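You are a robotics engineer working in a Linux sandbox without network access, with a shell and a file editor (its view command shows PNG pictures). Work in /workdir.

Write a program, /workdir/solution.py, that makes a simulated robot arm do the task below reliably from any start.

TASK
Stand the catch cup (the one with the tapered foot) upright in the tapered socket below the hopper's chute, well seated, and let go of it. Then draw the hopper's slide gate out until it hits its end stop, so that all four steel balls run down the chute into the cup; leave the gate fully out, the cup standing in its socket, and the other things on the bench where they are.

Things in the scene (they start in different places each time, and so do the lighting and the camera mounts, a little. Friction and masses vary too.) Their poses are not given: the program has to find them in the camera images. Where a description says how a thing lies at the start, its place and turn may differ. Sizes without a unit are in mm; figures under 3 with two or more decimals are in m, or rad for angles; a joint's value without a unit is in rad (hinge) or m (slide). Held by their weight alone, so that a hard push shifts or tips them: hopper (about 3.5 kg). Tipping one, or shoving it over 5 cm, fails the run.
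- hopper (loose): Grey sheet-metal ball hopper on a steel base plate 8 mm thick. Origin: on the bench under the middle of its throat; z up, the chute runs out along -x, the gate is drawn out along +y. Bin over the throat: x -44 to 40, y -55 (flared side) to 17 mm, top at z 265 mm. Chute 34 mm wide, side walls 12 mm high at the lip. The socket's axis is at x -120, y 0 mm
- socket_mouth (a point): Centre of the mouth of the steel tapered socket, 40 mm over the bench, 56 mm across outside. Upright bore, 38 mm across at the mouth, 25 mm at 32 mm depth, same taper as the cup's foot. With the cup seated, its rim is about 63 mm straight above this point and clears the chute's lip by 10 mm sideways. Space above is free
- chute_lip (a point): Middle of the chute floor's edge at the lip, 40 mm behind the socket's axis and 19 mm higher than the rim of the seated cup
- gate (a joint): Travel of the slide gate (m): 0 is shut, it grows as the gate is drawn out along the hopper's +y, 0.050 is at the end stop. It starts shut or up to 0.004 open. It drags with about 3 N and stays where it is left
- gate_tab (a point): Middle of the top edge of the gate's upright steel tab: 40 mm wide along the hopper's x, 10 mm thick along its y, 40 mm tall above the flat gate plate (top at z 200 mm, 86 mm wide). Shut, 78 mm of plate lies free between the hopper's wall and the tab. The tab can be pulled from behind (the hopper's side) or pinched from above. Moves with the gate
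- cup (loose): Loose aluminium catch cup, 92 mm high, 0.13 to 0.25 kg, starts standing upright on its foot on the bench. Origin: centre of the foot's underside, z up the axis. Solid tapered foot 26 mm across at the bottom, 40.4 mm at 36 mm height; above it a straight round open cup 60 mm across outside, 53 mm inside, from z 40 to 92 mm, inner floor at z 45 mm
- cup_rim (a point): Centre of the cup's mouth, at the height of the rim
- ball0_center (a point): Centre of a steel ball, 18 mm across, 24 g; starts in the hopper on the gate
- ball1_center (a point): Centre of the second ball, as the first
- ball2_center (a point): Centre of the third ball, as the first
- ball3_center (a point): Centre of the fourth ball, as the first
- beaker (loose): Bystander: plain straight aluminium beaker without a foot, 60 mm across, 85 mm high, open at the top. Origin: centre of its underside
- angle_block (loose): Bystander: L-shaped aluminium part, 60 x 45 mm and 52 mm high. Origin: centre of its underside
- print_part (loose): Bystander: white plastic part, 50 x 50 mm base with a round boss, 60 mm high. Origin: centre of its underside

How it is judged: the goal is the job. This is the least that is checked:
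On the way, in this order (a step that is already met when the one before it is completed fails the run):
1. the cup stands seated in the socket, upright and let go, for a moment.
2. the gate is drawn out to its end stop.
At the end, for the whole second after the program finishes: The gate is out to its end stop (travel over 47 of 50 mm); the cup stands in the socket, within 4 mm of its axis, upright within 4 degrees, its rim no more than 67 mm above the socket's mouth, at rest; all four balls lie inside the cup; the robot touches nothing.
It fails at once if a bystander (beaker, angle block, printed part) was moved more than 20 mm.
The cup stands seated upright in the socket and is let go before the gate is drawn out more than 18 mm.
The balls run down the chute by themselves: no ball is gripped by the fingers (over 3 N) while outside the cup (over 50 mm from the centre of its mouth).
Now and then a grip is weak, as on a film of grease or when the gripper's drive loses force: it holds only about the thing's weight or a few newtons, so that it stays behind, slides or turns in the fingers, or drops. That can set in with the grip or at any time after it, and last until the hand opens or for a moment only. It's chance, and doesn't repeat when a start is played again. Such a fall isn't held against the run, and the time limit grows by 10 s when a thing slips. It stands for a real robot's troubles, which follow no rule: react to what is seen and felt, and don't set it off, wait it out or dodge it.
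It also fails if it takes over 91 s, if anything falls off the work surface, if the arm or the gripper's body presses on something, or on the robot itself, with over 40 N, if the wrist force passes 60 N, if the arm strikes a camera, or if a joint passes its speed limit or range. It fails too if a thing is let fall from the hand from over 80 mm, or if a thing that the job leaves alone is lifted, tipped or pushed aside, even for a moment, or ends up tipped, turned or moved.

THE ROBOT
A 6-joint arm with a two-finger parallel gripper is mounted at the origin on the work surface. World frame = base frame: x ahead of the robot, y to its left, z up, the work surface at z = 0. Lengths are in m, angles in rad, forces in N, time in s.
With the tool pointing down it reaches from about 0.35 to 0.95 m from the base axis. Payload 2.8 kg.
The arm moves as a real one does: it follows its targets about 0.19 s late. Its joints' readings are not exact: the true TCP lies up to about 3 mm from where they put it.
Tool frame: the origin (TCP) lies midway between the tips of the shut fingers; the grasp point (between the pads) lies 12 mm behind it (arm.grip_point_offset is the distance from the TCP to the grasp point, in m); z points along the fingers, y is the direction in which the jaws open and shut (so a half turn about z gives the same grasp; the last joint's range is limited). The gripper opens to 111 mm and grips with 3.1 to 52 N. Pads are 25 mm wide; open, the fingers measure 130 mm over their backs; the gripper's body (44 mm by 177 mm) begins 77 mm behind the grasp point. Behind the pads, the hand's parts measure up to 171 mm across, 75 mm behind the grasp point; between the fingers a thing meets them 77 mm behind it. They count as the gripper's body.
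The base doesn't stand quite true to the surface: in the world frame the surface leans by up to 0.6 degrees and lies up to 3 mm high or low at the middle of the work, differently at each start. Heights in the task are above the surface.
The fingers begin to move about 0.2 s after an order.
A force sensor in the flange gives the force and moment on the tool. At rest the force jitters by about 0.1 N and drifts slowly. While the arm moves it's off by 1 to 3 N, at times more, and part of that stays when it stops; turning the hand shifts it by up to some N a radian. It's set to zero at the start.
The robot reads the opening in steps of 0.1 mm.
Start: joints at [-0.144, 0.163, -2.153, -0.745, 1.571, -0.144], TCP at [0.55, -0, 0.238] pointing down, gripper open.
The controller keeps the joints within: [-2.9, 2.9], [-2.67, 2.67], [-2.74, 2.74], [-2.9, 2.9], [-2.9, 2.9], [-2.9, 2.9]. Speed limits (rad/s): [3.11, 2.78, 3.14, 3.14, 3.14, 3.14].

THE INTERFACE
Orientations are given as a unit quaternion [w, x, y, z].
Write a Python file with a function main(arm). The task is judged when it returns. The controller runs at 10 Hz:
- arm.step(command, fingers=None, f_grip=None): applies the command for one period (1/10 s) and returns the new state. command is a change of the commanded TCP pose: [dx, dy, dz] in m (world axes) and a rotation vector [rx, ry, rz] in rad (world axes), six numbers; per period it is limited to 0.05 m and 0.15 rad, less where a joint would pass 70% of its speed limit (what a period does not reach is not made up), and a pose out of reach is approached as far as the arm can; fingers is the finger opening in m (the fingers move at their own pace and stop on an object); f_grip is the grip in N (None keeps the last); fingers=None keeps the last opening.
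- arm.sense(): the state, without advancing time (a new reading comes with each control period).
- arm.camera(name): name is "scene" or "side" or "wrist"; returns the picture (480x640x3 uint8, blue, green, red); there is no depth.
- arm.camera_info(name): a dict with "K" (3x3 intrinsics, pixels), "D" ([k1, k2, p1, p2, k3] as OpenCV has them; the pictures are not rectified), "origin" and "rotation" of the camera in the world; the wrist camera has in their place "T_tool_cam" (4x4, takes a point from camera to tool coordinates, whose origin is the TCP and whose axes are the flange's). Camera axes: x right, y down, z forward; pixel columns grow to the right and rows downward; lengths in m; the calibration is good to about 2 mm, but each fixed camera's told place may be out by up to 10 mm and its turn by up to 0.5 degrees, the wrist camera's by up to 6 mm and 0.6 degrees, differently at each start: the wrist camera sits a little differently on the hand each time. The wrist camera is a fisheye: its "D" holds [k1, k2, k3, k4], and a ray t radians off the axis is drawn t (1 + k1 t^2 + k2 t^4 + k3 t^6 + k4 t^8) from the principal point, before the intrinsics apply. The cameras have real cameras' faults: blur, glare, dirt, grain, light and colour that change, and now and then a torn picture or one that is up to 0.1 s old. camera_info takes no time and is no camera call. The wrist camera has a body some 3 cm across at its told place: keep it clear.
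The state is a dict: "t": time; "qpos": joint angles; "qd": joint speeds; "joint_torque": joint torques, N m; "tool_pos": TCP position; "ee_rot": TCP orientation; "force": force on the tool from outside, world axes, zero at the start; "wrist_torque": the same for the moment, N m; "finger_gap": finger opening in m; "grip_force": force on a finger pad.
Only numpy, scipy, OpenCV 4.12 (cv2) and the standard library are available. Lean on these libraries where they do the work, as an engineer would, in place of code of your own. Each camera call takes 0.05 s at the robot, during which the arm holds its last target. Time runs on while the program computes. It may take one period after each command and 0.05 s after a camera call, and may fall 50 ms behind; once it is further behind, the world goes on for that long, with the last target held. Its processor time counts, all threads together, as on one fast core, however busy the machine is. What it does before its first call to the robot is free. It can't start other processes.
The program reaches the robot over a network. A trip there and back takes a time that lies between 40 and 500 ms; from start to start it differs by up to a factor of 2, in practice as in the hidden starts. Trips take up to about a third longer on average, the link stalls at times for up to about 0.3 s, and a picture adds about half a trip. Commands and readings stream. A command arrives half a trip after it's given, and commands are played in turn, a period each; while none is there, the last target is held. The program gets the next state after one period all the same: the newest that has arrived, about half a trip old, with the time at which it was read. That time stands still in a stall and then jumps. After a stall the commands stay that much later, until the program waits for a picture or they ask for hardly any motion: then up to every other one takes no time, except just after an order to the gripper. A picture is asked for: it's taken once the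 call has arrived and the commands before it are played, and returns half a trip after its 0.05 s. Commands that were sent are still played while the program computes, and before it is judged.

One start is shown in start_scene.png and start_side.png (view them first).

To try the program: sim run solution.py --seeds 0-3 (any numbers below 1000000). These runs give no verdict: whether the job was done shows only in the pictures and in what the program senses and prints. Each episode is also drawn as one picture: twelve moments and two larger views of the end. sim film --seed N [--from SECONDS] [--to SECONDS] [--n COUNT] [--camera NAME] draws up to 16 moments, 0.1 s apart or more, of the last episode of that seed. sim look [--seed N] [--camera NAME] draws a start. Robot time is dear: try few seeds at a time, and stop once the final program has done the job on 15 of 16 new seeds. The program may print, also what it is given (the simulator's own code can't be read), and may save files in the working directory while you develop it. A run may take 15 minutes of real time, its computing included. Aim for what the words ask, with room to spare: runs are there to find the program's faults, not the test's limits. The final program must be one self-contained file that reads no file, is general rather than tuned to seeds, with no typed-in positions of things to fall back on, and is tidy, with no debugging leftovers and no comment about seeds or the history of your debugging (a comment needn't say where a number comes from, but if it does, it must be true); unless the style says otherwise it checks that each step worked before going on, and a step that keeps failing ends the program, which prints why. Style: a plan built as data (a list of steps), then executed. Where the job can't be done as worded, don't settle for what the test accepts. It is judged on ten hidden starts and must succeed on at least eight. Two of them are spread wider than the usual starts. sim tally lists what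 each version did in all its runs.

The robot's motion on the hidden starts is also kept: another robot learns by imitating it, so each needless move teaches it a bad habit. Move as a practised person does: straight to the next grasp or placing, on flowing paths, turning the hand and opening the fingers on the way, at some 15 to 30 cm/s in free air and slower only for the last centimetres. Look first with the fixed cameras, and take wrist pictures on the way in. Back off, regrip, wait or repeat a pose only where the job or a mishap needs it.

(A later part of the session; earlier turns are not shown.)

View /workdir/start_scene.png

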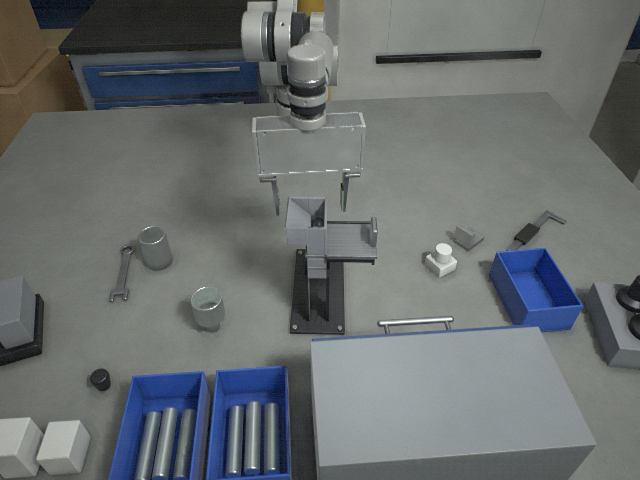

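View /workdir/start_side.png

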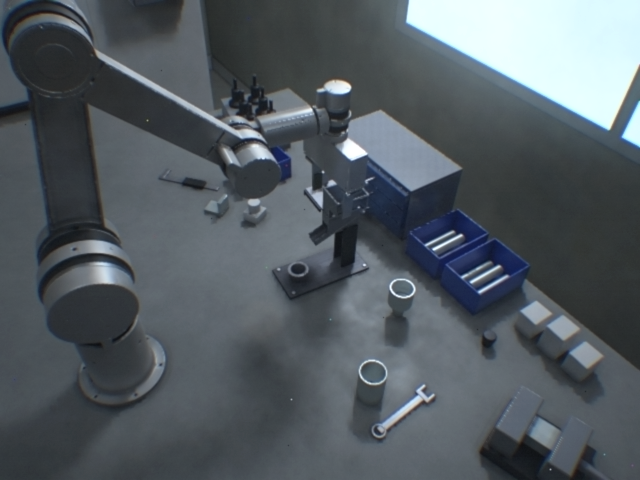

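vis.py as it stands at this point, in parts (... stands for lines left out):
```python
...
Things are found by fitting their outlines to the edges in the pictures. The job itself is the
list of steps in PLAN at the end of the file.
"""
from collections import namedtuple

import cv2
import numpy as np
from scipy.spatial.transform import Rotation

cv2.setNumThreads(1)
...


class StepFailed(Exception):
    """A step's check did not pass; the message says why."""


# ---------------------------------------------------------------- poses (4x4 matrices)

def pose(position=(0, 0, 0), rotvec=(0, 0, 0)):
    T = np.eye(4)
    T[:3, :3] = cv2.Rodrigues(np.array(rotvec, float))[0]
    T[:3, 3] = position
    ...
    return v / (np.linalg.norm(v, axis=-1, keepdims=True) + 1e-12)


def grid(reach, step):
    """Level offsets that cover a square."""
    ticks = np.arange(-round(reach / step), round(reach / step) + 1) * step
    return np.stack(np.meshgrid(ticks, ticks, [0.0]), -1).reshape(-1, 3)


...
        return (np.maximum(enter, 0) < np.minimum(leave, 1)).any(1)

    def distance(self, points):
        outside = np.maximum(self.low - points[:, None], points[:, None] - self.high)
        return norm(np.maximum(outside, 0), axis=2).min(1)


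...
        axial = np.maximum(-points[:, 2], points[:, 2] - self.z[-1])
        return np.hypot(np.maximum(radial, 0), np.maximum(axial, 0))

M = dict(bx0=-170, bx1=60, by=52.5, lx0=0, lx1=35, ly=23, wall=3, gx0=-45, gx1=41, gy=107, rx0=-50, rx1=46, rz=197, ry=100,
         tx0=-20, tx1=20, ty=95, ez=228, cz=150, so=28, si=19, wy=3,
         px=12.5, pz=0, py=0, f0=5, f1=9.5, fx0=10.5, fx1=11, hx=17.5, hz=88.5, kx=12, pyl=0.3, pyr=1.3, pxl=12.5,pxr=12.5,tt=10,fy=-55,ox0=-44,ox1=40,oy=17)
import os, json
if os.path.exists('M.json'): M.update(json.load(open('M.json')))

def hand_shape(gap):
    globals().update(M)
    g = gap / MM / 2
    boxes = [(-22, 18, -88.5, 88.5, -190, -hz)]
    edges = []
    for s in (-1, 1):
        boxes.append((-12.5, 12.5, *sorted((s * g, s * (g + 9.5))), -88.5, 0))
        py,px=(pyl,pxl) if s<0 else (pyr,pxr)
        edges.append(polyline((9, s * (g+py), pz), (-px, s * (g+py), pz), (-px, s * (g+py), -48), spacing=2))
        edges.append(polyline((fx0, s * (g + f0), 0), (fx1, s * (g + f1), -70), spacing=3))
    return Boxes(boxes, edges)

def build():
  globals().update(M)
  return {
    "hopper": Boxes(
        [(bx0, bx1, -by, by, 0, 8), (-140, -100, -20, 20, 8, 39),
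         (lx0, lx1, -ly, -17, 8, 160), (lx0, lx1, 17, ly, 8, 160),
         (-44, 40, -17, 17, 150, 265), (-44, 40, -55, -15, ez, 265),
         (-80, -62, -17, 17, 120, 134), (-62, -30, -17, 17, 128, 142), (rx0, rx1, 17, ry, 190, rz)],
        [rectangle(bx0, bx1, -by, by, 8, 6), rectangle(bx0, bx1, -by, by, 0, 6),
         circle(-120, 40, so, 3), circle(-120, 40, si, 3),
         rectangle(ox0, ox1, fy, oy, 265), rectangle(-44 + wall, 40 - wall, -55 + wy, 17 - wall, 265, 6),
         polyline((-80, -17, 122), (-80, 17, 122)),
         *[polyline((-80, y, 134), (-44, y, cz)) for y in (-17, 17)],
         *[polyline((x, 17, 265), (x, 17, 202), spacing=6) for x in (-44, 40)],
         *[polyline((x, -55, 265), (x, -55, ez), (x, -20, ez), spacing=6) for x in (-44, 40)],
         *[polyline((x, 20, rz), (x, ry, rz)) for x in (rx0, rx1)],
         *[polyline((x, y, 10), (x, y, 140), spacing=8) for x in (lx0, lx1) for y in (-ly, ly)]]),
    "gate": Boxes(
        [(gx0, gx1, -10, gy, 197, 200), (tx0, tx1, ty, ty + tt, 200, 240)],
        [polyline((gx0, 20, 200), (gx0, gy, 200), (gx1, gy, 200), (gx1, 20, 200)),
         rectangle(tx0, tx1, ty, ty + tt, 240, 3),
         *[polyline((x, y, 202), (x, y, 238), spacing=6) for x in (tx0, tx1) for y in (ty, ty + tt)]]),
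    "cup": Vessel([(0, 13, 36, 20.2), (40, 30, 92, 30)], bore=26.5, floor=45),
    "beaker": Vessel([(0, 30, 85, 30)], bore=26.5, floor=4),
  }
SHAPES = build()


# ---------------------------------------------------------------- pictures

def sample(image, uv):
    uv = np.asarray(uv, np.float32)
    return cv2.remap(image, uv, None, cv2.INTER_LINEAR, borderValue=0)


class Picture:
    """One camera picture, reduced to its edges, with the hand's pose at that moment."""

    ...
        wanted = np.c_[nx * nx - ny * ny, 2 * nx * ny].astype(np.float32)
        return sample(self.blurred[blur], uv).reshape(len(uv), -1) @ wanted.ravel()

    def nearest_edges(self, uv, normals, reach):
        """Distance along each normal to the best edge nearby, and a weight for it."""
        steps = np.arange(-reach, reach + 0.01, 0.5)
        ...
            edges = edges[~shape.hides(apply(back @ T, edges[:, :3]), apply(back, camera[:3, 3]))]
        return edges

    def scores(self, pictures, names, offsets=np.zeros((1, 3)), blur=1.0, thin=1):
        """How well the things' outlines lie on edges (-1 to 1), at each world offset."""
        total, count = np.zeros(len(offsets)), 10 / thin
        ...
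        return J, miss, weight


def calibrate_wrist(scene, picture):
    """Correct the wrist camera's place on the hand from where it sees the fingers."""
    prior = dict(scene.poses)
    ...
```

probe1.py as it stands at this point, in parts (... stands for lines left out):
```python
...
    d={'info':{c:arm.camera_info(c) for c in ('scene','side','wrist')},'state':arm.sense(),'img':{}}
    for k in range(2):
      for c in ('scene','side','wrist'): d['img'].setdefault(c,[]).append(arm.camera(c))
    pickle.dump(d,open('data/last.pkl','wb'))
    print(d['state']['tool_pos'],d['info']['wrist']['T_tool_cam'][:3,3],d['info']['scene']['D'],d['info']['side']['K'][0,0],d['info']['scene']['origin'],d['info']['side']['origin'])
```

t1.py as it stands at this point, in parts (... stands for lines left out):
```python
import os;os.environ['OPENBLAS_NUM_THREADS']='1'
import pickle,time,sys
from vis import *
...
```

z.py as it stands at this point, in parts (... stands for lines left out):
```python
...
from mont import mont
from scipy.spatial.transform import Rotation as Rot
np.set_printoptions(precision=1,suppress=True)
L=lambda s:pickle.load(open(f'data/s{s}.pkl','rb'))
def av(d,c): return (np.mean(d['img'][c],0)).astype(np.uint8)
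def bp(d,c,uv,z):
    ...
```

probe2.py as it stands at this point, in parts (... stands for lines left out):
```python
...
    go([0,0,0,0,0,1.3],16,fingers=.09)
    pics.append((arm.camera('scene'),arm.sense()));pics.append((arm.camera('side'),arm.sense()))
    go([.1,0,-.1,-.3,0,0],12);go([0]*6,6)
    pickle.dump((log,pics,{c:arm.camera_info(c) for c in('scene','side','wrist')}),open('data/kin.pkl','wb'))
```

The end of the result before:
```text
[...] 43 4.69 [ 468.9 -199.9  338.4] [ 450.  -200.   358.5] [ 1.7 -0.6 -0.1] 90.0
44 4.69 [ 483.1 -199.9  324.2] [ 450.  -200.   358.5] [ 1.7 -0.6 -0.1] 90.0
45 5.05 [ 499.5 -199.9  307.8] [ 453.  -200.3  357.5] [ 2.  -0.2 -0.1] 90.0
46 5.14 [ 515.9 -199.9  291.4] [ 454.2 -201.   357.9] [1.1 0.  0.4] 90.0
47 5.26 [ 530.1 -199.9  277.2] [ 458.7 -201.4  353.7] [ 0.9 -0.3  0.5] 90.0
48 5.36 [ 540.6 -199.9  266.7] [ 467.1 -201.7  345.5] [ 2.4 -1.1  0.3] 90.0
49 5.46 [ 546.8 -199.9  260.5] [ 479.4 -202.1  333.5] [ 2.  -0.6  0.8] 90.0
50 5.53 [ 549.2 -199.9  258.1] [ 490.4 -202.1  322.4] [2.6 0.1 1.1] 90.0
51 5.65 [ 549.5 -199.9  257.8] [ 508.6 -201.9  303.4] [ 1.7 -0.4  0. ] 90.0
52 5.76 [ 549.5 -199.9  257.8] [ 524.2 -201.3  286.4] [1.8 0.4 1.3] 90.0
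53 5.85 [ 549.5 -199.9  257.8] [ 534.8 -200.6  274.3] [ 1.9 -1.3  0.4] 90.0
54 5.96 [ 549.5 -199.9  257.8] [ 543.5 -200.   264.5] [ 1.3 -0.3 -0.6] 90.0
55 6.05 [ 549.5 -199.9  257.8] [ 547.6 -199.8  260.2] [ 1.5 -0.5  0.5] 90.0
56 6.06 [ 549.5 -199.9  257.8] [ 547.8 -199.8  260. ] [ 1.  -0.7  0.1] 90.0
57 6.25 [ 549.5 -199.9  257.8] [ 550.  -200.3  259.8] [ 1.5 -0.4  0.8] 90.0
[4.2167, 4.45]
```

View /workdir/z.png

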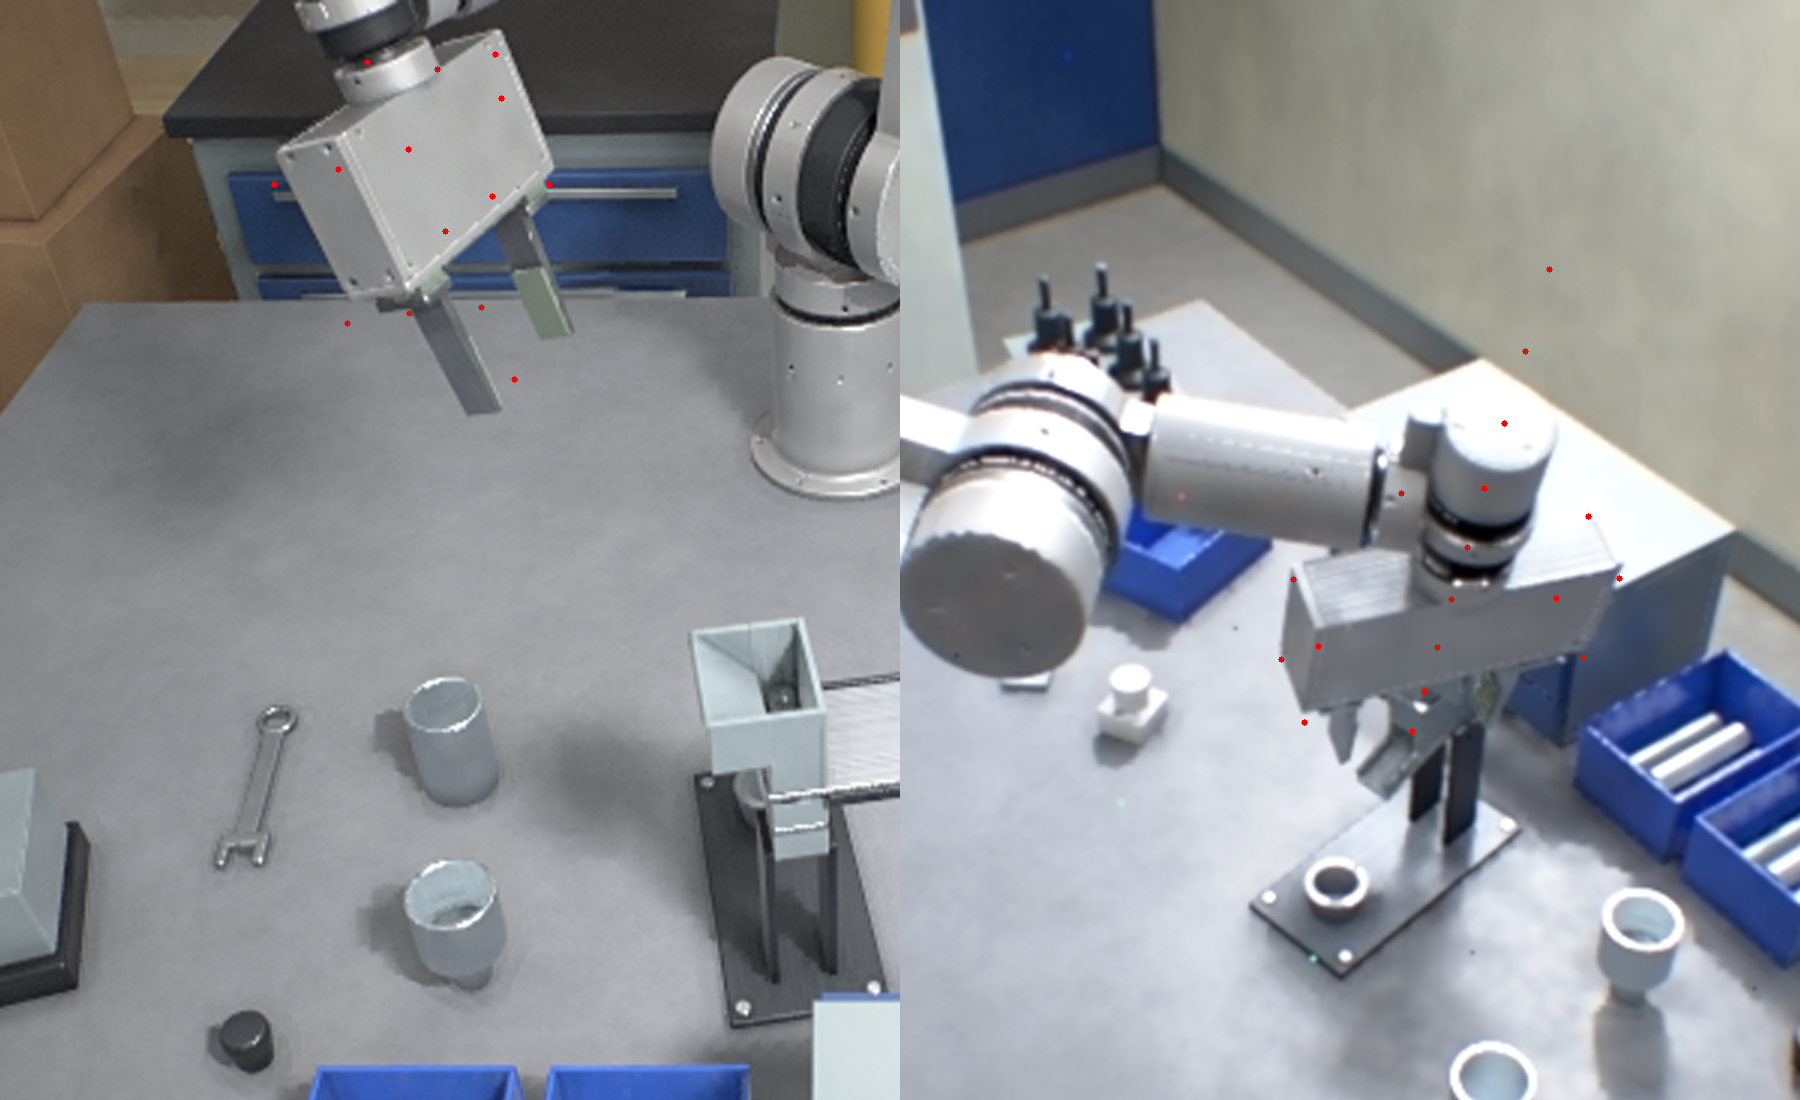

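```bash
cd /workdir; python3 - <<'E'
s=open('vis.py').read()
a=s.index("M = dict(bx0");b=s.index("# ---------------------------------------------------------------- pictures")
shapes='''
def hand_shape(gap):
    """The gripper, with the finger outlines that the wrist camera sees."""
    half = gap / MM / 2
    boxes, edges = [(-22, 18, -88.5, 88.5, -190, -88.5)], []
    for side, pad_x, pad_y in ((-1, -13.3, half + 1.2), (1, -12.6, half + 2.0)):
        boxes.append((-12.5, 12.5, *sorted((side * half, side * (half + 10))), -88.5, 0))
        edges.append(polyline((9, side * pad_y, 0), (pad_x, side * pad_y, 0), (pad_x, side * pad_y, -44), spacing=2))
        edges.append(polyline((10.9, side * (half + 7.9), 0), (11.9, side * (half + 10.9), -70), spacing=3))
    return Boxes(boxes, edges)


SHAPES = {
    "hopper": Boxes(
        [(-170, 65, -55, 55, 0, 8), (-140, -100, -20, 20, 8, 39),               # base plate, socket
         (-1, 36.5, -23, -17, 8, 160), (-1, 36.5, 17, 23, 8, 160),              # legs
         (-44, 40, -17, 17, 150, 265), (-44, 40, -55, -15, 226, 265),           # throat, bin
         (-80, -62, -17, 17, 120, 134), (-62, -30, -17, 17, 128, 142),          # chute
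         (-51.4, 47.3, 17, 100, 186, 192.3)],                                   # gate rails
        [rectangle(-170.2, 65.2, -55.3, 55.3, 8, 6), rectangle(-170.2, 65.2, -55.3, 55.3, 0, 6),
         circle(-120, 40, 28, 3), circle(-120, 40, 19, 3),
         rectangle(-43.5, 40.2, -53, 16.8, 265), rectangle(-39.5, 35.5, -53, 12.5, 265, 6),
         polyline((-80, -17, 122), (-80, 17, 122)),
         *[polyline((-80, y, 134), (-44, y, 147)) for y in (-17, 17)],
         *[polyline((x, 17, 265), (x, 17, 202), spacing=6) for x in (-44, 40)],
         *[polyline((x, -55, 265), (x, -55, 226), (x, -20, 226), spacing=6) for x in (-44, 40)],
         *[polyline((x, 20, 192.3), (x, 100, 192.3)) for x in (-51.4, 47.3)],
         *[polyline((x, y, 10), (x, y, 140), spacing=8) for x in (-1, 36.5) for y in (-23, 23)]]),
    "gate": Boxes(
        [(-45.3, 41, -10, 105, 197, 200), (-22, 18, 95, 105, 200, 240)],        # plate, tab
        [polyline((-45.3, 20, 200), (-45.3, 105, 200), (41, 105, 200), (41, 20, 200)),
         rectangle(-21.5, 17.4, 96.3, 103.9, 240, 3),
         *[polyline((x, y, 202), (x, y, 238), spacing=6) for x in (-21.6, 17.5) for y in (96.3, 103.9)]]),
    "cup": Vessel([(0, 13, 36, 20.2), (40, 30, 92, 30)], bore=26.5, floor=45),
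    "beaker": Vessel([(0, 30, 85, 30)], bore=26.5, floor=4),
}

SEAT = np.array([-120, 0, 11]) * MM       # the seated cup's origin, in the hopper's frame
TAB_BACK = np.array([-2, 95, 212]) * MM   # where a fingertip meets the tab, in the gate's frame
GATE_TRAVEL = 50 * MM
CUP_WIDTH = 60 * MM
CUP_GRIP = UP * 66 * MM                   # where the pads hold the cup, in its frame
CUP_RIM = UP * 92 * MM
CUP_SHOULDER = UP * 40 * MM
CUP_LEANS = (90 * DEG, 67 * DEG)          # a fallen cup lies on its wall, or on shoulder and foot


'''
s=s[:a]+shapes+s[b:]
s=s[:s.index("def calibrate_wrist")]
s=s.replace("from collections import namedtuple","from collections import Counter, namedtuple").replace("from scipy.spatial","from scipy.interpolate import BSpline\nfrom scipy.spatial")
s=s.replace('''    def nearest_edges(''','''    def erase(self, uv):
        """Drop the evidence around pixels that are already explained."""
        for u, v in np.round(uv).astype(int).tolist():
            cv2.circle(self.direction, (u, v), 2, (0, 0), -1)
        self.blurred = {}

    def keep_changes(self, earlier):
        """Drop the evidence for edges that an earlier picture from this camera showed too."""
        same = (self.direction * earlier.direction).sum(2) / ((self.direction ** 2).sum(2) + 1e-6)
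        self.direction *= 1 - np.clip(same, 0, 1)[..., None]
        self.blurred = {}

    def nearest_edges(''')
s=s.replace('''    def scores(self,''','''    def erase(self, picture, name):
        T = inv(self.world(picture.camera, picture)) @ self.world(name, picture)
        picture.erase(picture.project(apply(T, self.visible(picture, name)[:, :3])))

    def scores(self,''')
s+='''# ---------------------------------------------------------------- finding things

HOPPER_PARTS = ["hopper", "gate"]
SEEN = 0.25   # least score of an outline that counts as found


def calibrate_wrist(scene, picture):
    """Correct the wrist camera's place on the hand from where it sees the fingers."""
    prior = dict(scene.poses)
    scene.aim(picture, ["hand"], 8 * MM, 0.7 * MM, 3.0)
    scene.fit([(picture, "hand")], prior, (6, 5, 4, 3, 2.5, 2.5))
    require(scene.scores([picture], ["hand"])[0] > SEEN, "the wrist camera does not show the fingers")


def find_hopper(scene, fixed):
    """Search the bench ahead of the robot for the hopper."""
    scene.put("gate", pose((0, 2 * MM, 0)), np.array([0, 2, 0]) * MM, 0)
    starts = [pose((0.64, 0, 0), UP * yaw * DEG) for yaw in range(-72, 73, 6)]
    rough = scene.search(fixed, HOPPER_PARTS, starts, grid(0.26, 0.012), 3.0, thin=5)
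    starts = [moved(T, 0, UP * yaw * DEG) for _, T in rough[:3] for yaw in (-2, 2)]
    scene.search(fixed, HOPPER_PARTS, starts, grid(0.012, 0.004), 2.0, thin=2)
    scene.put("hopper", scene.poses["hopper"], np.array([30, 30, 2.5]) * MM, np.array([0.3, 0.3, 10]) * DEG)
    prior = dict(scene.poses)
    for picture in fixed:
        scene.aim(picture, HOPPER_PARTS, 16 * MM, 2 * MM, 1.0)
    scene.fit([(picture, name) for picture in fixed for name in HOPPER_PARTS], prior)
    require(scene.scores(fixed, HOPPER_PARTS)[0] > SEEN, "the fixed cameras do not show the hopper")


def refine_hopper(scene, picture, reach, yaws=(0,)):
    """Correct the hopper's pose from a wrist picture."""
    prior = dict(scene.poses)
    starts = [moved(prior["hopper"], 0, UP * yaw * DEG) for yaw in yaws]
    scene.search([picture], HOPPER_PARTS, starts, grid(reach, 1.5 * MM), 2.5, thin=2)
    confirm(scene, picture, HOPPER_PARTS, prior)


def confirm(scene, picture, names, prior):
    """Fit things to a wrist picture; the fit is undone if their outlines are not there."""
    cov = scene.cov.copy()
    scene.fit([(picture, name) for name in names], prior)
    if scene.scores([picture], names)[0] < SEEN:
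        scene.poses, scene.cov = prior, cov
        raise StepFailed(f"the wrist camera does not show the {names[0]} where it should be")


def find_vessels(scene, fixed):
    """Find the two upright vessels and tell the cup from the beaker."""
    for picture in fixed:
        for name in HOPPER_PARTS:
            scene.erase(picture, name)
    spots, offsets = [], grid(0.068, 0.004)
    for x in np.arange(0.28, 0.81, 0.13):
        for y in np.arange(-0.52, 0.53, 0.13):
            scene.poses["cup"] = pose((x, y, -3 * MM))
            scores = scene.scores(fixed, ["cup"], offsets, 1.2, thin=2)
            for _ in range(2):
                best = scores.argmax()
                spots.append((scores[best], offsets[best] + (x, y, 0)))
                scores[norm(offsets - offsets[best], axis=1) < 0.05] = -1
    places = []
    for _, place in sorted(spots, key=lambda spot: -spot[0]):
        if len(places) < 5 and all(norm(place - other) > 0.05 for other in places):
            places.append(place)
    matches, offsets = [], grid(7.5 * MM, 1.5 * MM, np.array([-3, 0, 3]) * MM)
    for name in ("cup", "beaker"):
        matches.append([scene.search(fixed, [name], [pose(place)], offsets, 0.6)[0] for place in places])
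        del scene.poses[name]
    pairs = [(cup, beaker) for i, cup in enumerate(matches[0]) for j, beaker in enumerate(matches[1]) if i != j]
    for name, (score, T) in zip(("cup", "beaker"), max(pairs, key=lambda pair: pair[0][0] + pair[1][0])):
        require(score > SEEN, f"the fixed cameras do not show the {name}")
        scene.put(name, T, np.array([6, 6, 3]) * MM, 0.4 * DEG)


def resting_cup(place, heading, lean):
    """Pose of the cup on the bench, its axis leaning by `lean` towards `heading`."""
    R = pose(rotvec=UP * heading) @ pose(rotvec=(0, lean, 0))
    height = CUP_WIDTH / 2 * np.sin(lean) if lean else CUP_SHOULDER[2]
    return pose((*place[:2], height)) @ R @ pose(-CUP_SHOULDER)


def find_lost_cup(scene, pictures, earlier, near):
    """Find the cup after it has left the fingers: where it stood, in the socket, or fallen."""
    likely = [scene.poses["cup"], scene.poses["hopper"] @ pose(SEAT)]
    found = scene.search(pictures, ["cup"], likely, grid(12 * MM, 2 * MM), 1.0)[:1]
    if found[0][0] < 1.6 * SEEN:
        fixed = pictures[:len(earlier)]
        changes = [copy.deepcopy(picture) for picture in fixed]
        for picture, before in zip(changes, earlier):
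            picture.keep_changes(before)
        stances = [(0, 0)] + [(heading * DEG, np.mean(CUP_LEANS)) for heading in range(0, 360, 20)]
        starts = [resting_cup(near + tile, *stance) for tile in grid(0.2, 0.2) for stance in stances]
        for _, T in scene.search(changes, ["cup"], starts, grid(0.105, 0.007), 1.8, thin=3)[:6]:
            heading = np.arctan2(T[1, 2], T[0, 2])
            stances = [(0, 0)] + [(heading + turn * DEG, lean) for turn in (-14, -7, 0, 7, 14, 180) for lean in CUP_LEANS]
            starts = [resting_cup(apply(T, CUP_SHOULDER), *stance) for stance in stances]
            found.append(scene.search(pictures, ["cup"], starts, grid(14 * MM, 2 * MM, (0, 6 * MM)), 1.0, thin=2)[0])
    score, T = max(found, key=lambda f: f[0])
    scene.put("cup", T if score > SEEN else likely[0], np.array([8, 8, 4]) * MM, 5 * DEG)
    require(score > SEEN, "the cameras do not show where the cup went")


def lean_of(T):
    return np.arccos(np.clip(T[2, 2], -1, 1))


def yaw_of(T):
    return np.arctan2(T[1, 0], T[0, 0])


# ---------------------------------------------------------------- the arm's geometry
# A hand pose is (x, y, z, yaw, tilt): the TCP, the heading of the wrist camera's side of the hand,
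# and the swing of the fingers from straight down towards that heading. The jaws stay level.

SHOULDER, UPPER_ARM, FOREARM, WRIST_LINK, WRIST_OFFSET, HAND = 0.2974, 0.4161, 0.3506, 0.2192, 0.0791, 0.2319
JOINT_RANGE = np.array([2.9, 2.67, 2.74, 2.9, 2.9, 2.9]) - 0.015
JOINT_SPEED = 1.6
ROOM = 25 * MM         # clearance wanted in free air
LEAST_ROOM = 4 * MM


def tool_poses(hands):
    hands = np.asarray(hands)
    cy, sy, ct, st = np.cos(hands[..., 3]), np.sin(hands[..., 3]), np.cos(hands[..., 4]), np.sin(hands[..., 4])
    T = np.zeros(hands.shape[:-1] + (4, 4))
    T[..., :3, 0] = np.stack([cy * ct, sy * ct, st], -1)
    T[..., :2, 1] = np.stack([sy, -cy], -1)
    T[..., :3, 2] = np.stack([cy * st, sy * st, -ct], -1)
    T[..., :3, 3], T[..., 3, 3] = hands[..., :3], 1
    return T


def hand_with(point, at, yaw, tilt):
    """The hand pose that puts `point` (tool frame) at the world place `at`."""
    return np.r_[at - apply(tool_poses((0, 0, 0, yaw, tilt)), point), yaw, tilt]


def shifted(hand, shift):
    return hand + np.r_[shift, 0, 0]


def kinematics(T):
    """For tool poses: joint angles, whether they are in range, and points along the wrist link."""
    z = T[:, :3, 2]
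    wrist = T[:, :3, 3] - HAND * z
    q1 = np.arctan2(wrist[:, 1], wrist[:, 0]) - np.arcsin(np.minimum(WRIST_OFFSET / norm(wrist[:, :2], axis=1), 1))
    ahead = np.c_[np.cos(q1), np.sin(q1), 0 * q1]
    left = np.cross(UP, ahead)
    link = unit(np.cross(z, left))
    hub = wrist - WRIST_LINK * link
    out, up = (hub * ahead).sum(1), hub[:, 2] - SHOULDER
    bend = (out ** 2 + up ** 2 - UPPER_ARM ** 2 - FOREARM ** 2) / (2 * UPPER_ARM * FOREARM)
    q3 = -np.arccos(np.clip(bend, -1, 1))
    q2 = np.arctan2(out, up) + np.arctan2(FOREARM * np.sin(q3), UPPER_ARM + FOREARM * np.cos(q3))
    q4 = np.arctan2((link * ahead).sum(1), link[:, 2]) - q2 + q3
    q5 = np.arccos(-(z * left).sum(1))
    q6 = np.arctan2(-(T[:, :3, 1] * link).sum(1), (T[:, :3, 0] * link).sum(1))
    q = np.c_[q1, q2, q3, q4, q5, q6]
    points = [wrist - d * link for d in (0.04, 0.08, 0.12, 0.16)] + [hub, hub - WRIST_OFFSET * left]
    return q, (np.abs(q) < JOINT_RANGE).all(1) & (bend < 0.97), np.stack(points, 1)


LINK_RADII = np.array([42, 42, 42, 42, 70, 75]) * MM


def hand_spheres(gap, held):
    """Spheres (x, y, z, radius) in the tool frame that cover the hand, its camera and the cup."""
    finger = gap / MM / 2 + 4.5
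    spheres = [(x, y, -z, 6) for x in (-8, 8) for y in (-finger, finger) for z in range(5, 90, 14)]
    spheres += [(0, y, -z, 23) for y in range(-68, 69, 17) for z in (108, 135, 162)]
    spheres += [(x, y, -z, 3) for x in (-20, 20) for y in (-86, 86) for z in range(90, 181, 18)]
    spheres += [(x, y, -z, 3) for x in (-20, 20) for y in range(-60, 61, 30) for z in (90, 180)]
    spheres += [(0, 0, -z, 38) for z in (205, 235, 270)] + [(68, -8, -163, 21)]
    spheres = np.array(spheres) * MM
    if held is None:
        return spheres
    cup = np.array([(0, 0, 12, 17), (0, 0, 28, 20), (0, 0, 52, 32), (0, 0, 80, 32)]) * MM
    return np.vstack([spheres, np.c_[apply(held, cup[:, :3]), cup[:, 3]]])


def clearance(scene, hands, gap, obstacles, held=None):
    """Room around the robot at each hand pose; -1 where the pose is out of reach."""
    T, spheres = tool_poses(hands), hand_spheres(gap, held)
    _, reachable, link = kinematics(T)
    centres = np.concatenate([spheres[:, :3] @ T[:, :3, :3].transpose(0, 2, 1) + T[:, None, :3, 3], link], 1)
    radii = np.r_[spheres[:, 3], LINK_RADII]
    bulky = np.r_[spheres[:, 2] < -85 * MM, LINK_RADII > 0]
    room = (centres[..., 2] - radii)[:, bulky].min(1) / 3   # keeps high over the bench's clutter
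    for name in obstacles:
        local = apply(inv(scene.world(name)), centres.reshape(-1, 3))
        room = np.minimum(room, (SHAPES[name].distance(local).reshape(len(T), -1) - radii).min(1))
    return np.where(reachable, room, -1.0)


def crowding(room):
    """Cost of having little room, in the radians of turning that it is worth."""
    return np.where(room < LEAST_ROOM, np.inf, 8 * np.maximum(1 - room / ROOM, 0) ** 2)


# ---------------------------------------------------------------- paths

CRUISE, ACCELERATION = 0.28, 0.7
TURN_RADIUS = 0.2   # a turn of the hand counts as an arc of this radius
PERIOD = 0.1


def curve(controls, samples=120):
    """Smooth path through hand poses: it follows their polygon and rounds its corners."""
    degree = min(2, len(controls) - 1)
    knots = np.r_[np.zeros(degree), np.linspace(0, 1, len(controls) - degree + 1), np.ones(degree)]
    return BSpline(knots, np.array(controls), degree)(np.linspace(0, 1, samples))


def route(scene, leave, arrive, gap, obstacles, held=None):
    """The shortest clear curve that begins along the poses `leave` and ends along `arrive`."""
    a, b = leave[-1], arrive[0]
    lowest, highest = min(a[2], b[2]), max(a[2], b[2])
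    heights = np.r_[np.linspace(lowest, highest, 3), highest + 0.04, highest + 0.09] - (lowest + highest) / 2
    vias = [shifted((a + b) / 2, offset) for offset in grid(0.16, 0.04, heights)]
    vias.sort(key=lambda via: norm((via - a)[:3]) + norm((via - b)[:3]) + 0.2 * norm(via - (a + b) / 2))
    best = -np.inf, None, None
    for via in vias[:40] + vias[40::3]:
        path = curve([*leave, via, *arrive], 32)
        room = clearance(scene, path, gap, obstacles, held)
        wanted = np.minimum(*[room[end] + 0.1 * norm((path - path[end])[:, :2], axis=1) for end in (0, -1)])
        spare = (room - np.minimum(wanted, ROOM)).min()
        if spare > best[0]:
            best = spare, via, room
        if spare > -4 * MM:
            break
    _, via, room = best
    require(room.min() > min(LEAST_ROOM, room[0] - 3 * MM), "there is no clear path")
    return curve([*leave, via, *arrive])


def timed(path, end_speed):
    """One hand pose per period along a path, easing in and out, slow for the last 2 cm."""
    moves = np.diff(path, axis=0) * [1, 1, 1, TURN_RADIUS, TURN_RADIUS]
    ds = norm(moves, axis=1) + 1e-9
    s = np.r_[0, np.cumsum(ds)]
    joints = np.abs(np.diff(kinematics(tool_poses(path))[0], axis=0)).max(1) + 1e-9
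    bend = norm(np.diff(unit(moves), axis=0), axis=1) / ds[1:] + 1e-9
    speed = np.minimum(CRUISE, np.sqrt(end_speed ** 2 + ACCELERATION * np.maximum(s[-1] - s - 0.02, 0)))
    speed[1:-1] = np.minimum.reduce([speed[1:-1], np.sqrt(1.5 * ACCELERATION / bend), (JOINT_SPEED * ds / joints)[1:]])
    speed[[0, -1]] = 0
    speed = np.sqrt((speed ** 2 + 2 * ACCELERATION * np.abs(s - s[:, None])).min(1))
    t = np.r_[0, np.cumsum(2 * ds / (speed[1:] + speed[:-1]))]
    ticks = np.linspace(0, t[-1], int(np.ceil(t[-1] / PERIOD)) + 1)[1:]
    return np.stack([np.interp(ticks, t, column) for column in path.T], 1)


class Robot:
    """The arm, with the hand pose that it was last told to reach."""

    def __init__(self, arm):
        self.arm = arm
        self.infos = {name: arm.camera_info(name) for name in ("scene", "side", "wrist")}
        self.state = arm.sense()
        self.target = self.hand
        self.forces = [self.state["force"]]

    @property
    def tool(self):
        return quat_pose(self.state["tool_pos"], self.state["ee_rot"])

    @property
    def hand(self):
        T = self.tool
        return np.r_[T[:3, 3], np.arctan2(T[0, 1], -T[1, 1]), np.arctan2(T[2, 0], -T[2, 2])]

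    @property
    def gap(self):
        return self.state["finger_gap"]

    @property
    def sag(self):
        """How far the resting arm stands from its target."""
        return self.state["tool_pos"] - self.target[:3]

    def recent_force(self, periods):
        return np.median(self.forces[-periods:], axis=0)

    def step(self, hand=None, **gripper):
        hand = self.target if hand is None else hand
        turn = rotvec_of(tool_poses(hand)[:3, :3] @ tool_poses(self.target)[:3, :3].T)
        self.state = self.arm.step(np.r_[(hand - self.target)[:3], turn], **gripper)
        self.target = hand
        self.forces.append(self.state["force"])

    def follow(self, path, end_speed=CRUISE, stop=lambda: False, **gripper):
        """Move along a path. Returns False if `stop` or an unexpected force ended it early."""
        free = self.recent_force(3)
        for hand in timed(path, end_speed):
            self.step(hand, **gripper)
            gripper = {}
            if stop() or norm(self.state["force"] - free) > 12:
                return False
        return True

    def wait(self, done, periods):
        for _ in range(periods):
            if done():
                return True
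            self.step()
        return done()

    def look(self, camera):
        """Take a picture; a wrist picture only once the hand has all but come to rest."""
        if camera == "wrist":
            self.wait(lambda: np.abs(self.state["qd"]).max() < 0.05, 2)
        image = self.arm.camera(camera)
        self.state = self.arm.sense()
        return Picture(camera, image, self.infos[camera], self.state)


# ---------------------------------------------------------------- the job

FIXTURES = ["hopper", "gate", "beaker"]
OPEN_FOR_CUP, OPEN_FOR_TAB = 84 * MM, 40 * MM
GRIP = 35.0
HOVER = 65 * MM          # wrist pictures are taken this far above a grasp
CARRY_HEIGHT = 62 * MM   # of the cup's foot


class Job:
    """The steps of the job. Each checks its result and raises StepFailed if it did not work."""

    def __init__(self, arm):
        self.robot = Robot(arm)
        self.grip_point = -UP * arm.grip_point_offset
        self.scene = None
        self.first_pictures = None
        self.grasp = None       # hand pose that takes the cup
        self.seat_yaw = None    # heading of the hand at the socket
        self.held = None        # pose of the cup in the tool frame

    def survey(self):
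        robot = self.robot
        self.scene = Scene(robot.infos)
        fixed, wrist = [robot.look("scene"), robot.look("side")], robot.look("wrist")
        self.first_pictures = copy.deepcopy(fixed)
        calibrate_wrist(self.scene, wrist)
        find_hopper(self.scene, fixed)
        refine_hopper(self.scene, wrist, 15 * MM, yaws=(-1.5, 0, 1.5))
        find_vessels(self.scene, fixed)

    def seat(self):
        return apply(self.scene.poses["hopper"], SEAT)

    def choose_grasp(self, yaw_now, tilt_now):
        """Pick the grasp, and the heading at the socket, with room at both and little turning."""
        scene, cup = self.scene, self.scene.poses["cup"]
        yaws = np.arange(-170, 171, 10) * DEG
        if lean_of(cup) < 30 * DEG:
            options = [(yaw, tilt, tilt) for tilt in np.array([-5, 0, 5, 10, 16, 24]) * DEG for yaw in yaws]
        else:
            options = [(np.arctan2(side * cup[1, 2], side * cup[0, 2]), tilt, tilt + side * lean_of(cup))
                       for side in (1, -1) for tilt in -side * np.arange(0, 71, 7) * DEG]
        seatings = {}
        for tilt in {option[2] for option in options}:
            hands = np.array([hand_with(self.grip_point, self.seat() + CUP_GRIP, yaw, tilt) for yaw in yaws])
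            seatings[tilt] = crowding(self.room_above(hands))
        grasps = np.array([hand_with(self.grip_point, apply(cup, CUP_GRIP), *option[:2]) for option in options])
        costs = crowding(self.room_above(grasps)) + np.hypot(grasps[:, 3] - yaw_now, grasps[:, 4] - tilt_now)
        costs = (costs[:, None] + np.array([seatings[option[2]] for option in options])
                 + 0.5 * np.abs(yaws - grasps[:, 3:4]) + 0.5 * np.abs(yaws - yaw_of(scene.poses["hopper"])))
        i, j = np.unravel_index(costs.argmin(), costs.shape)
        require(np.isfinite(costs[i, j]), "there is no room to take the cup and seat it")
        self.grasp, self.seat_yaw = grasps[i], yaws[j]

    def room_above(self, hands):
        """Least clearance on the way down to each hand pose."""
        return np.minimum.reduce([clearance(self.scene, shifted(hands, UP * rise), OPEN_FOR_CUP, FIXTURES)
                                  for rise in (0, HOVER / 2, HOVER)])

    def reach_cup(self):
        robot = self.robot
        here = robot.target
        self.choose_grasp(*here[3:])
        hover = shifted(self.grasp, UP * HOVER)
        obstacles = FIXTURES + ["cup"]
        rises = np.array([shifted(here, UP * rise) for rise in np.arange(0, 0.081, 0.005)])
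        room = clearance(self.scene, rises, robot.gap, obstacles)
        # The fingers may start close to the bin, or inside it: then they first go straight up.
        clear = rises[np.minimum(room, 12 * MM).argmax()]
        leave = [clear, shifted(clear, UP * 20 * MM)] if clear[2] > here[2] else [here]
        path = route(self.scene, leave, [shifted(hover, UP * 30 * MM), hover], max(robot.gap, OPEN_FOR_CUP), obstacles)
        if clear[2] > here[2]:
            path = np.vstack([curve([here, clear], 20)[:-1], path])
        require(robot.follow(path, fingers=OPEN_FOR_CUP), "the hand met something on its way to the cup")

    def sight_cup(self):
        scene, picture = self.scene, self.robot.look("wrist")
        prior = dict(scene.poses)
        scene.search([picture], ["cup"], [prior["cup"]], grid(20 * MM, 1 * MM), 2.0)
        confirm(scene, picture, ["cup"], prior)
        if lean_of(scene.poses["cup"]) > 30 * DEG:
            self.choose_grasp(*self.grasp[3:])
        self.grasp = hand_with(self.grip_point, apply(scene.poses["cup"], CUP_GRIP), *self.grasp[3:])

    def grip_cup(self):
        robot = self.robot
        goal = shifted(self.grasp, -robot.sag)
        down = curve([robot.target, shifted(goal, UP * 0.8 * HOVER), shifted(goal, UP * HOVER / 2), goal])
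        require(robot.follow(down, 0.08), "the fingers met something beside the cup")
        robot.step(fingers=CUP_WIDTH - 15 * MM, f_grip=GRIP)
        robot.wait(lambda: robot.state["grip_force"] > GRIP / 2 or self.cup_lost(), 15)
        require(abs(robot.gap - CUP_WIDTH) < 4 * MM, "the fingers did not close on the cup")
        require(robot.state["grip_force"] > GRIP / 4, "the grip is too weak to carry the cup")
        self.held = inv(tool_poses(self.grasp)) @ self.scene.poses["cup"]

    def cup_lost(self):
        return self.robot.gap < CUP_WIDTH - 8 * MM

    def hand_for_cup(self, place):
        """The hand pose that holds the cup upright with its foot at `place`."""
        return hand_with(self.held[:3, 3], place, self.seat_yaw, np.arctan2(self.held[0, 2], -self.held[2, 2]))

    def carry_cup(self):
        """Lift the cup and bring it beside the socket, where the wrist camera sees both."""
        robot, here = self.robot, self.robot.target
        bearings = self.seat_yaw + np.arange(-90, 91, 15) * DEG
        places = np.c_[self.seat()[:2] - 0.075 * np.c_[np.cos(bearings), np.sin(bearings)], 0 * bearings + CARRY_HEIGHT]
        views = np.array([self.hand_for_cup(place) for place in places])
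        costs = (crowding(clearance(self.scene, views, CUP_WIDTH, FIXTURES, self.held))
                 + 5 * norm((views - here)[:, :2], axis=1) + np.maximum(np.abs(bearings - self.seat_yaw) - 45 * DEG, 0))
        require(np.isfinite(costs.min()), "there is no room beside the socket")
        leave = [here, shifted(here, UP * 25 * MM), shifted(here, UP * CARRY_HEIGHT)]
        path = route(self.scene, leave, [views[costs.argmin()]], CUP_WIDTH, FIXTURES, self.held)
        arrived = robot.follow(path, stop=self.cup_lost)
        require(not self.cup_lost(), "the cup slipped out of the fingers")
        require(arrived, "the cup met something on its way to the socket")

    def sight_socket(self):
        """Measure the socket and the cup's seat in the fingers in one picture."""
        scene, picture = self.scene, self.robot.look("wrist")
        require(not self.cup_lost(), "the cup slipped out of the fingers")
        stood = scene.poses["cup"]
        try:
            starts = [picture.tool @ pose(self.grip_point, (0, turn * DEG, 0)) @ pose(-self.grip_point) @ self.held
                      for turn in (0, -8, 8, -16, 16)]
            scene.search([picture], ["cup"], starts, grid(3 * MM, 1 * MM, np.arange(-32, 5, 2) * MM), 2.0, thin=2)
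            scene.put("cup", scene.poses["cup"], 5 * MM, 4 * DEG)
            confirm(scene, picture, ["cup"], dict(scene.poses))
            scene.loosen("hopper", 2 * MM, 0.2 * DEG)
            refine_hopper(scene, picture, 9 * MM)
            self.held = inv(picture.tool) @ scene.poses["cup"]
        finally:
            scene.poses["cup"] = stood

    def seat_cup(self):
        robot = self.robot
        seated = self.hand_for_cup(self.seat())
        goal, free = shifted(seated, -robot.sag), robot.recent_force(1)
        above = shifted(goal, UP * (CARRY_HEIGHT - SEAT[2]))
        path = curve([robot.target, above, shifted(goal, UP * 26 * MM), shifted(goal, UP * 5 * MM)])
        robot.follow(path, 0.04, stop=lambda: self.cup_lost() or (robot.state["force"] - free)[2] > 6)
        for _ in range(60):
            push = robot.state["force"] - free
            height = robot.hand[2] - seated[2]
            if self.cup_lost() or height < -4 * MM or push[2] > (5 if height < 4 * MM else 12):
                break
            yielding = np.clip(0.15 * (push[:2] - np.clip(push[:2], -2, 2)), -0.6, 0.6)
            robot.step(shifted(robot.target, np.r_[yielding, -1.0 if push[2] < 5 else -0.3] * MM))
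        require(not self.cup_lost(), "the cup slipped out of the fingers")
        require(height < 4 * MM, "the cup stopped short of its seat")

    def release_cup(self):
        robot = self.robot
        robot.step(fingers=OPEN_FOR_CUP)
        require(robot.wait(lambda: robot.gap > CUP_WIDTH + 3 * MM, 15), "the fingers did not open")
        self.scene.put("cup", self.scene.poses["hopper"] @ pose(SEAT), 3 * MM, 1 * DEG)

    def hand_at_tab(self, travel):
        """The hand pose whose inner finger touches the back of the tab at this gate travel."""
        hopper = self.scene.poses["hopper"]
        return hand_with((0, OPEN_FOR_TAB / 2, 0), apply(hopper, TAB_BACK + (0, travel, 0)), yaw_of(hopper), 0)

    def travel(self):
        return self.scene.poses["gate"][1, 3]

    def reach_tab(self):
        robot, here = self.robot, self.robot.target
        hover = shifted(self.hand_at_tab(self.travel() - 10 * MM), UP * 50 * MM)
        leave = [here, shifted(here, UP * 30 * MM), shifted(here, UP * 80 * MM)]
        path = route(self.scene, leave, [hover], OPEN_FOR_CUP, FIXTURES + ["cup"])
        require(robot.follow(path, fingers=OPEN_FOR_TAB), "the hand met something on its way to the gate")

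    def check_cup(self):
        scene = self.scene
        pictures = [self.robot.look("side")]
        seated = scene.poses["hopper"] @ pose(SEAT)
        score, T = scene.search(pictures, ["cup"], [seated], grid(20 * MM, 1 * MM), 0.8)[0]
        scene.poses["cup"] = seated
        print("cup check", score, (T - seated)[:3, 3] / MM)

    def sight_gate(self):
        scene, picture = self.scene, self.robot.look("wrist")
        scene.loosen("hopper", 2 * MM, 0.3 * DEG)
        travels = np.arange(-2, 54) * MM
        along = np.outer(travels - self.travel(), scene.poses["hopper"][:3, 1])
        travel = travels[scene.scores([picture], ["gate"], along, 3.0).argmax()]
        scene.put("gate", pose((0, travel, 0)), np.array([0, 4, 0]) * MM, 0)
        refine_hopper(scene, picture, 6 * MM)

    def draw_gate(self):
        robot, start = self.robot, self.travel()
        outward, sag = self.scene.poses["hopper"][:3, 1], robot.sag
        hands = [shifted(self.hand_at_tab(travel), -sag) for travel in (start - 10 * MM, start, GATE_TRAVEL - 4 * MM)]
        path = curve([robot.target, shifted(hands[0], UP * 20 * MM), *hands])
        require(robot.follow(path, 0.04, slow=GATE_TRAVEL + 4 * MM - start), "the gate jams")
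        drag = -robot.recent_force(5) @ outward
        for _ in range(14):
            robot.step(shifted(robot.target, outward * 0.7 * MM))
            if -robot.state["force"] @ outward > drag + 2:
                break

    def leave_tab(self):
        robot, here = self.robot, self.robot.target
        back = shifted(here, -self.scene.poses["hopper"][:3, 1] * 10 * MM)
        require(robot.follow(curve([here, back, shifted(back, UP * 15 * MM), shifted(back, UP * 55 * MM)])), "the hand is caught at the gate")

    def check_gate(self):
        self.sight_gate()
        require(self.travel() > GATE_TRAVEL - 2 * MM, "the gate is not at its end stop")


Step = namedtuple("Step", "name action")
PLAN = [Step(f.__name__, f) for f in (Job.survey, Job.reach_cup, Job.sight_cup, Job.grip_cup, Job.carry_cup, Job.sight_socket, Job.seat_cup, Job.release_cup, Job.reach_tab, Job.check_cup, Job.sight_gate, Job.draw_gate, Job.leave_tab, Job.check_gate)]


def main(arm):
    job = Job(arm)
    for step in PLAN:
        step.action(job)
'''
s=s.replace('''def grid(reach, step):
    """Level offsets that cover a square."""''','''def grid(reach, step, heights=(0.0,)):
    """Offsets that cover a level square at each height."""''').replace("ticks, [0.0])","ticks, heights)")
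s=s.replace("from collections","import copy\nfrom collections")
s=s.replace('''says why."""
''','''says why."""


def require(condition, complaint):
    if not condition:
        raise StepFailed(complaint)
''',1)
s=s.replace('''        outside = np.maximum(self.low - points[:, None], points[:, None] - self.high)
        return norm(np.maximum(outside, 0), axis=2).min(1)''','''        squares = sum((p - np.clip(p, low[:, None], high[:, None])) ** 2
                      for p, low, high in zip(points.T.copy(), self.low.T, self.high.T))
        return np.sqrt(squares.min(0))''')
s=s.replace('''def timed(path, end_speed):
    """One hand pose per period along a path, easing in and out, slow for the last 2 cm."""''','''def timed(path, end_speed, slow):
    """One hand pose per period along a path, easing in and out; the last `slow` m at `end_speed`."""''').replace("s[-1] - s - 0.02","s[-1] - s - slow")
s=s.replace('''end_speed=CRUISE, stop=lambda: False, **gripper):
        """Move along a path. Returns False if `stop` or an unexpected force ended it early."""
        free = self.recent_force(3)
        for hand in timed(path, end_speed):
            self.step(hand, **gripper)
            gripper = {}
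''','''end_speed=CRUISE, slow=0.02, stop=lambda: False, fingers=None):
        """Move along a path, setting the fingers halfway. Returns False if `stop` or an
        unexpected force ended the move early."""
        free, hands = self.recent_force(3), timed(path, end_speed, slow)
        for i, hand in enumerate(hands):
            self.step(hand, fingers=fingers if i == len(hands) // 2 else None)
''').replace('''        self.state = self.arm.sense()
        return Picture''','''        self.state = self.arm.sense()
        self.forces.append(self.state["force"])
        return Picture''')
open('solution.py','w').write(s)
E
cat > devtail.py <<'E'

# ======== development wrapper
import pickle,time as _t,traceback
np.set_printoptions(precision=1,suppress=True,linewidth=200)
_main=main;REC={'log':[],'pics':[],'snaps':[]};CUR=['']
class Proxy:
    def __init__(s,a): s.a=a;s.grip_point_offset=a.grip_point_offset;s.camera_info=a.camera_info;s.sense=a.sense;s.n=0
    def step(s,c,**k):
        if 'FAULT' in globals(): c,k=FAULT(s,c,k)
        st=s.a.step(c,**k);REC['log'].append((CUR[0],np.array(c),k,st));return st
    def camera(s,n):
        im=s.a.camera(n);REC['pics'].append((CUR[0],n,im,s.a.sense()));return im
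def _wrap(st):
    def f(job):
        CUR[0]=st.action.__name__;n=len(REC['pics']);c=_t.process_time()
        try: return st.action(job)
        finally:
            sc=job.scene;x=''
            for i in range(n,len(REC['pics'])): REC['snaps'].append((i,dict(sc.poses),job.held,sc.cov.copy()))
            if len(REC['pics'])>n and 'cup' in sc.poses: x=f"qd {abs(REC['pics'][-1][3]['qd']).max():.3f} hop {sc.poses['hopper'][:3,3]/MM} {rotvec_of(sc.poses['hopper'][:3,:3])/DEG} gate {job.travel()/MM:.1f}"+(f" cup {sc.poses['cup'][:3,3]/MM} {lean_of(sc.poses['cup'])/DEG:.0f}" if 'gate' not in CUR[0] else '')
            if CUR[0]=='reach_cup' and job.grasp is not None:x=f'{job.grasp[3:]/DEG} {job.seat_yaw/DEG:.0f}'
            if CUR[0] in('grip_cup','sight_socket') and job.held is not None:x+=f' held {job.held[:3,3]/MM} {job.held[:2,2]/DEG}'
            if x or CUR[0] in('seat_cup',): print(f"{job.robot.state['t']:.1f} {CUR[0]} {x}")
    return st._replace(action=f)
PLAN[:]=[_wrap(s) for s in PLAN]
def main(arm):
    REC['info']={c:arm.camera_info(c) for c in('scene','side','wrist')}
    try:_main(Proxy(arm))
    except Exception: print(traceback.format_exc())
    pickle.dump(REC,open('data/last.pkl','wb'))
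E
cat > dev.sh <<'E'
cat solution.py devtail.py $FAULT > dev.py
for s in "$@"; do sim run dev.py --seeds $s | grep -v -e "^1 run" -e printed:; mv data/last.pkl data/r$s.pkl; done
E
cat > off.py <<'E'
import os;os.environ['OPENBLAS_NUM_THREADS']='1'
import pickle,time
from solution import *
import solution as S
np.set_printoptions(precision=0,suppress=True,linewidth=200)
class Fake:
    grip_point_offset=.0115
    def __init__(s,d): s.d=d;s.st=dict(d['state']);s.n=0
    def camera_info(s,n): return s.d['info'][n]
    def camera(s,n): return s.d['img'][n][1]
    def sense(s): return s.st
    def step(s,c,fingers=None,f_grip=None):
        st=s.st=dict(s.st);st['tool_pos']=st['tool_pos']+c[:3];st['ee_rot']=(Rotation.from_rotvec(c[3:])*Rotation.from_quat(st['ee_rot'],scalar_first=True)).as_quat(scalar_first=True);s.n+=1
        if fingers: st['finger_gap']=.06 if f_grip else fingers;st['grip_force']=f_grip or 0
        return st
_r=S.route;out=[]
def route(sc,l,a,g,o,h=None):
    t=time.process_time();p=_r(sc,l,a,g,o,h);t=time.process_time()-t
    out.append('[%.2fs room %.0f len %.0f/%.0f]'%(t,clearance(sc,p,g,o[:3],h).min()/MM,norm(np.diff(p[:,:3],axis=0),axis=1).sum()/MM,norm((p[0]-p[-1])[:3])/MM));return p
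S.route=route
def rest(j):
    try:
        j.reach_cup();j.grip_cup();j.carry_cup();j.seat_cup();j.release_cup();j.reach_tab()
    except StepFailed as e: out.append('FAIL '+str(e))
if __name__=='__main__':
  for s in range(24):
    j=Job(Fake(pickle.load(open(f'data/s{s}.pkl','rb'))));t=time.process_time();j.survey();t=time.process_time()-t;out.clear()
    P=dict(j.scene.poses);rest(j)
    print(s,'%.2f'%t,P['cup'][:2,3]/MM,P['beaker'][:2,3]/MM,j.grasp[3:]/DEG,'%.0f'%((j.seat_yaw-yaw_of(P['hopper']))/DEG),*out)
  log=pickle.load(open('data/kin.pkl','rb'))[0]
  print(max(abs(kinematics(quat_pose(s['tool_pos'],s['ee_rot'])[None])[0][0]-s['qpos']).max() for _,s in log))
E
python3 off.py
```

```text
0 0.70 [ 826. -564.] [ 574. -300.] [-10.  16.] 4 [0.02s room 15 len 680/650] [0.11s room -1 len 833/729] [0.02s room 23 len 289/255]
1 0.68 [ 828. -561.] [ 423. -332.] [10. 16.] -11 [0.02s room 12 len 676/645] [0.01s room 43 len 656/611] [0.02s room 18 len 287/254]
2 0.69 [ 611. -200.] [ 498. -312.] [50. 24.] 1 [0.08s room 12 len 403/258] [0.01s room 22 len 212/170] [0.02s room 22 len 287/253]
3 0.68 [ 491. -222.] [ 648. -288.] [10. 10.] 22 [0.02s room 15 len 327/278] [0.01s room 34 len 226/185] [0.03s room 17 len 302/255]
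4 0.69 [ 518. -246.] [ 663. -271.] [-10.  16.] 1 [0.01s room 13 len 317/293] [0.01s room 43 len 251/208] [0.02s room 22 len 289/254]
5 0.69 [ 566. -248.] [ 428. -306.] [-10.  16.] 3 [0.02s room 16 len 345/297] [0.12s room 4 len 480/401] [0.02s room 22 len 289/255]
6 0.68 [ 493. -215.] [ 386. -198.] [ 0. 16.] 1 [0.01s room 60 len 258/249] [0.01s room 41 len 187/147] [0.02s room 22 len 289/254]
7 0.68 [ 464. -189.] [ 565. -276.] [ 0. 16.] 6 [0.01s room 53 len 244/236] [0.01s room 41 len 164/125] [0.02s room 22 len 288/254]
8 0.68 [ 649. -172.] [ 418. -266.] [10. 10.] 15 [0.02s room 12 len 296/253] [0.01s room 27 len 298/254] [0.03s room 19 len 300/255]
9 0.68 [ 832. -557.] [ 646. -260.] [10. 16.] -5 [0.04s room 23 len 652/637] [0.05s room 25 len 642/585] [0.02s room 18 len 288/255]
10 0.69 [ 615. -304.] [ 438. -289.] [-10.  16.] -1 [0.03s room 12 len 390/346] [0.01s room 28 len 348/301] [0.02s room 23 len 289/254]
11 0.69 [ 547. -326.] [ 441. -316.] [10. 16.] -7 [0.01s room 34 len 354/346] [0.01s room 42 len 331/288] [0.02s room 18 len 287/254]
12 0.66 [ 429. -380.] [ 620. -260.] [ 0. 16.] 8 [0.01s room 22 len 423/415] [0.01s room 43 len 469/424] [0.02s room 22 len 289/254]
13 0.68 [ 660. -250.] [ 440. -280.] [ 0. 16.] 5 [0.05s room 13 len 402/313] [0.02s room 25 len 330/282] [0.02s room 22 len 288/254]
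14 0.67 [ 382. -320.] [ 641. -258.] [10. 16.] -8 [0.01s room 46 len 387/378] [0.01s room 42 len 250/208] [0.02s room 17 len 287/255]
15 0.66 [ 413. -184.] [ 611. -254.] [-10.  16.] 3 [0.01s room 31 len 266/258] [0.01s room 42 len 238/195] [0.02s room 21 len 288/253]
16 0.68 [ 495. -227.] [ 464. -328.] [ 0. 16.] 1 [0.01s room 39 len 268/260] [0.01s room 33 len 118/86] [0.02s room 22 len 289/254]
17 0.70 [ 834. -567.] [ 519. -178.] [ 0. 16.] 1 [0.07s room 21 len 679/647] [0.12s room 11 len 679/609] [0.02s room 21 len 288/254]
18 0.69 [ 378. -188.] [ 609. -254.] [0. 5.] 32 [0.02s room 17 len 344/300] [0.01s room 31 len 143/106] [0.02s room 10 len 290/255]
19 0.69 [ 630. -336.] [ 470. -294.] [10. 16.] -11 [0.13s room 16 len 468/365] [0.09s room 25 len 403/276] [0.02s room 17 len 286/254]
20 0.68 [ 620. -344.] [ 400. -304.] [ 0. 16.] -5 [0.04s room 27 len 396/371] [0.01s room 41 len 297/253] [0.02s room 21 len 288/255]
21 0.67 [ 314. -316.] [ 632. -318.] [-10.  16.] 1 [0.01s room 62 len 418/410] [0.03s room 41 len 435/381] [0.02s room 23 len 290/255]
22 0.68 [ 648. -258.] [ 464. -298.] [10. 16.] 0 [0.06s room 17 len 349/301] [0.01s room 36 len 287/244] [0.02s room 19 len 288/254]
23 0.67 [ 452. -194.] [ 617. -308.] [-10.  16.] -1 [0.01s room 62 len 254/246] [0.01s room 42 len 227/185] [0.02s room 23 len 289/255]
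0.00033738010453776557
```

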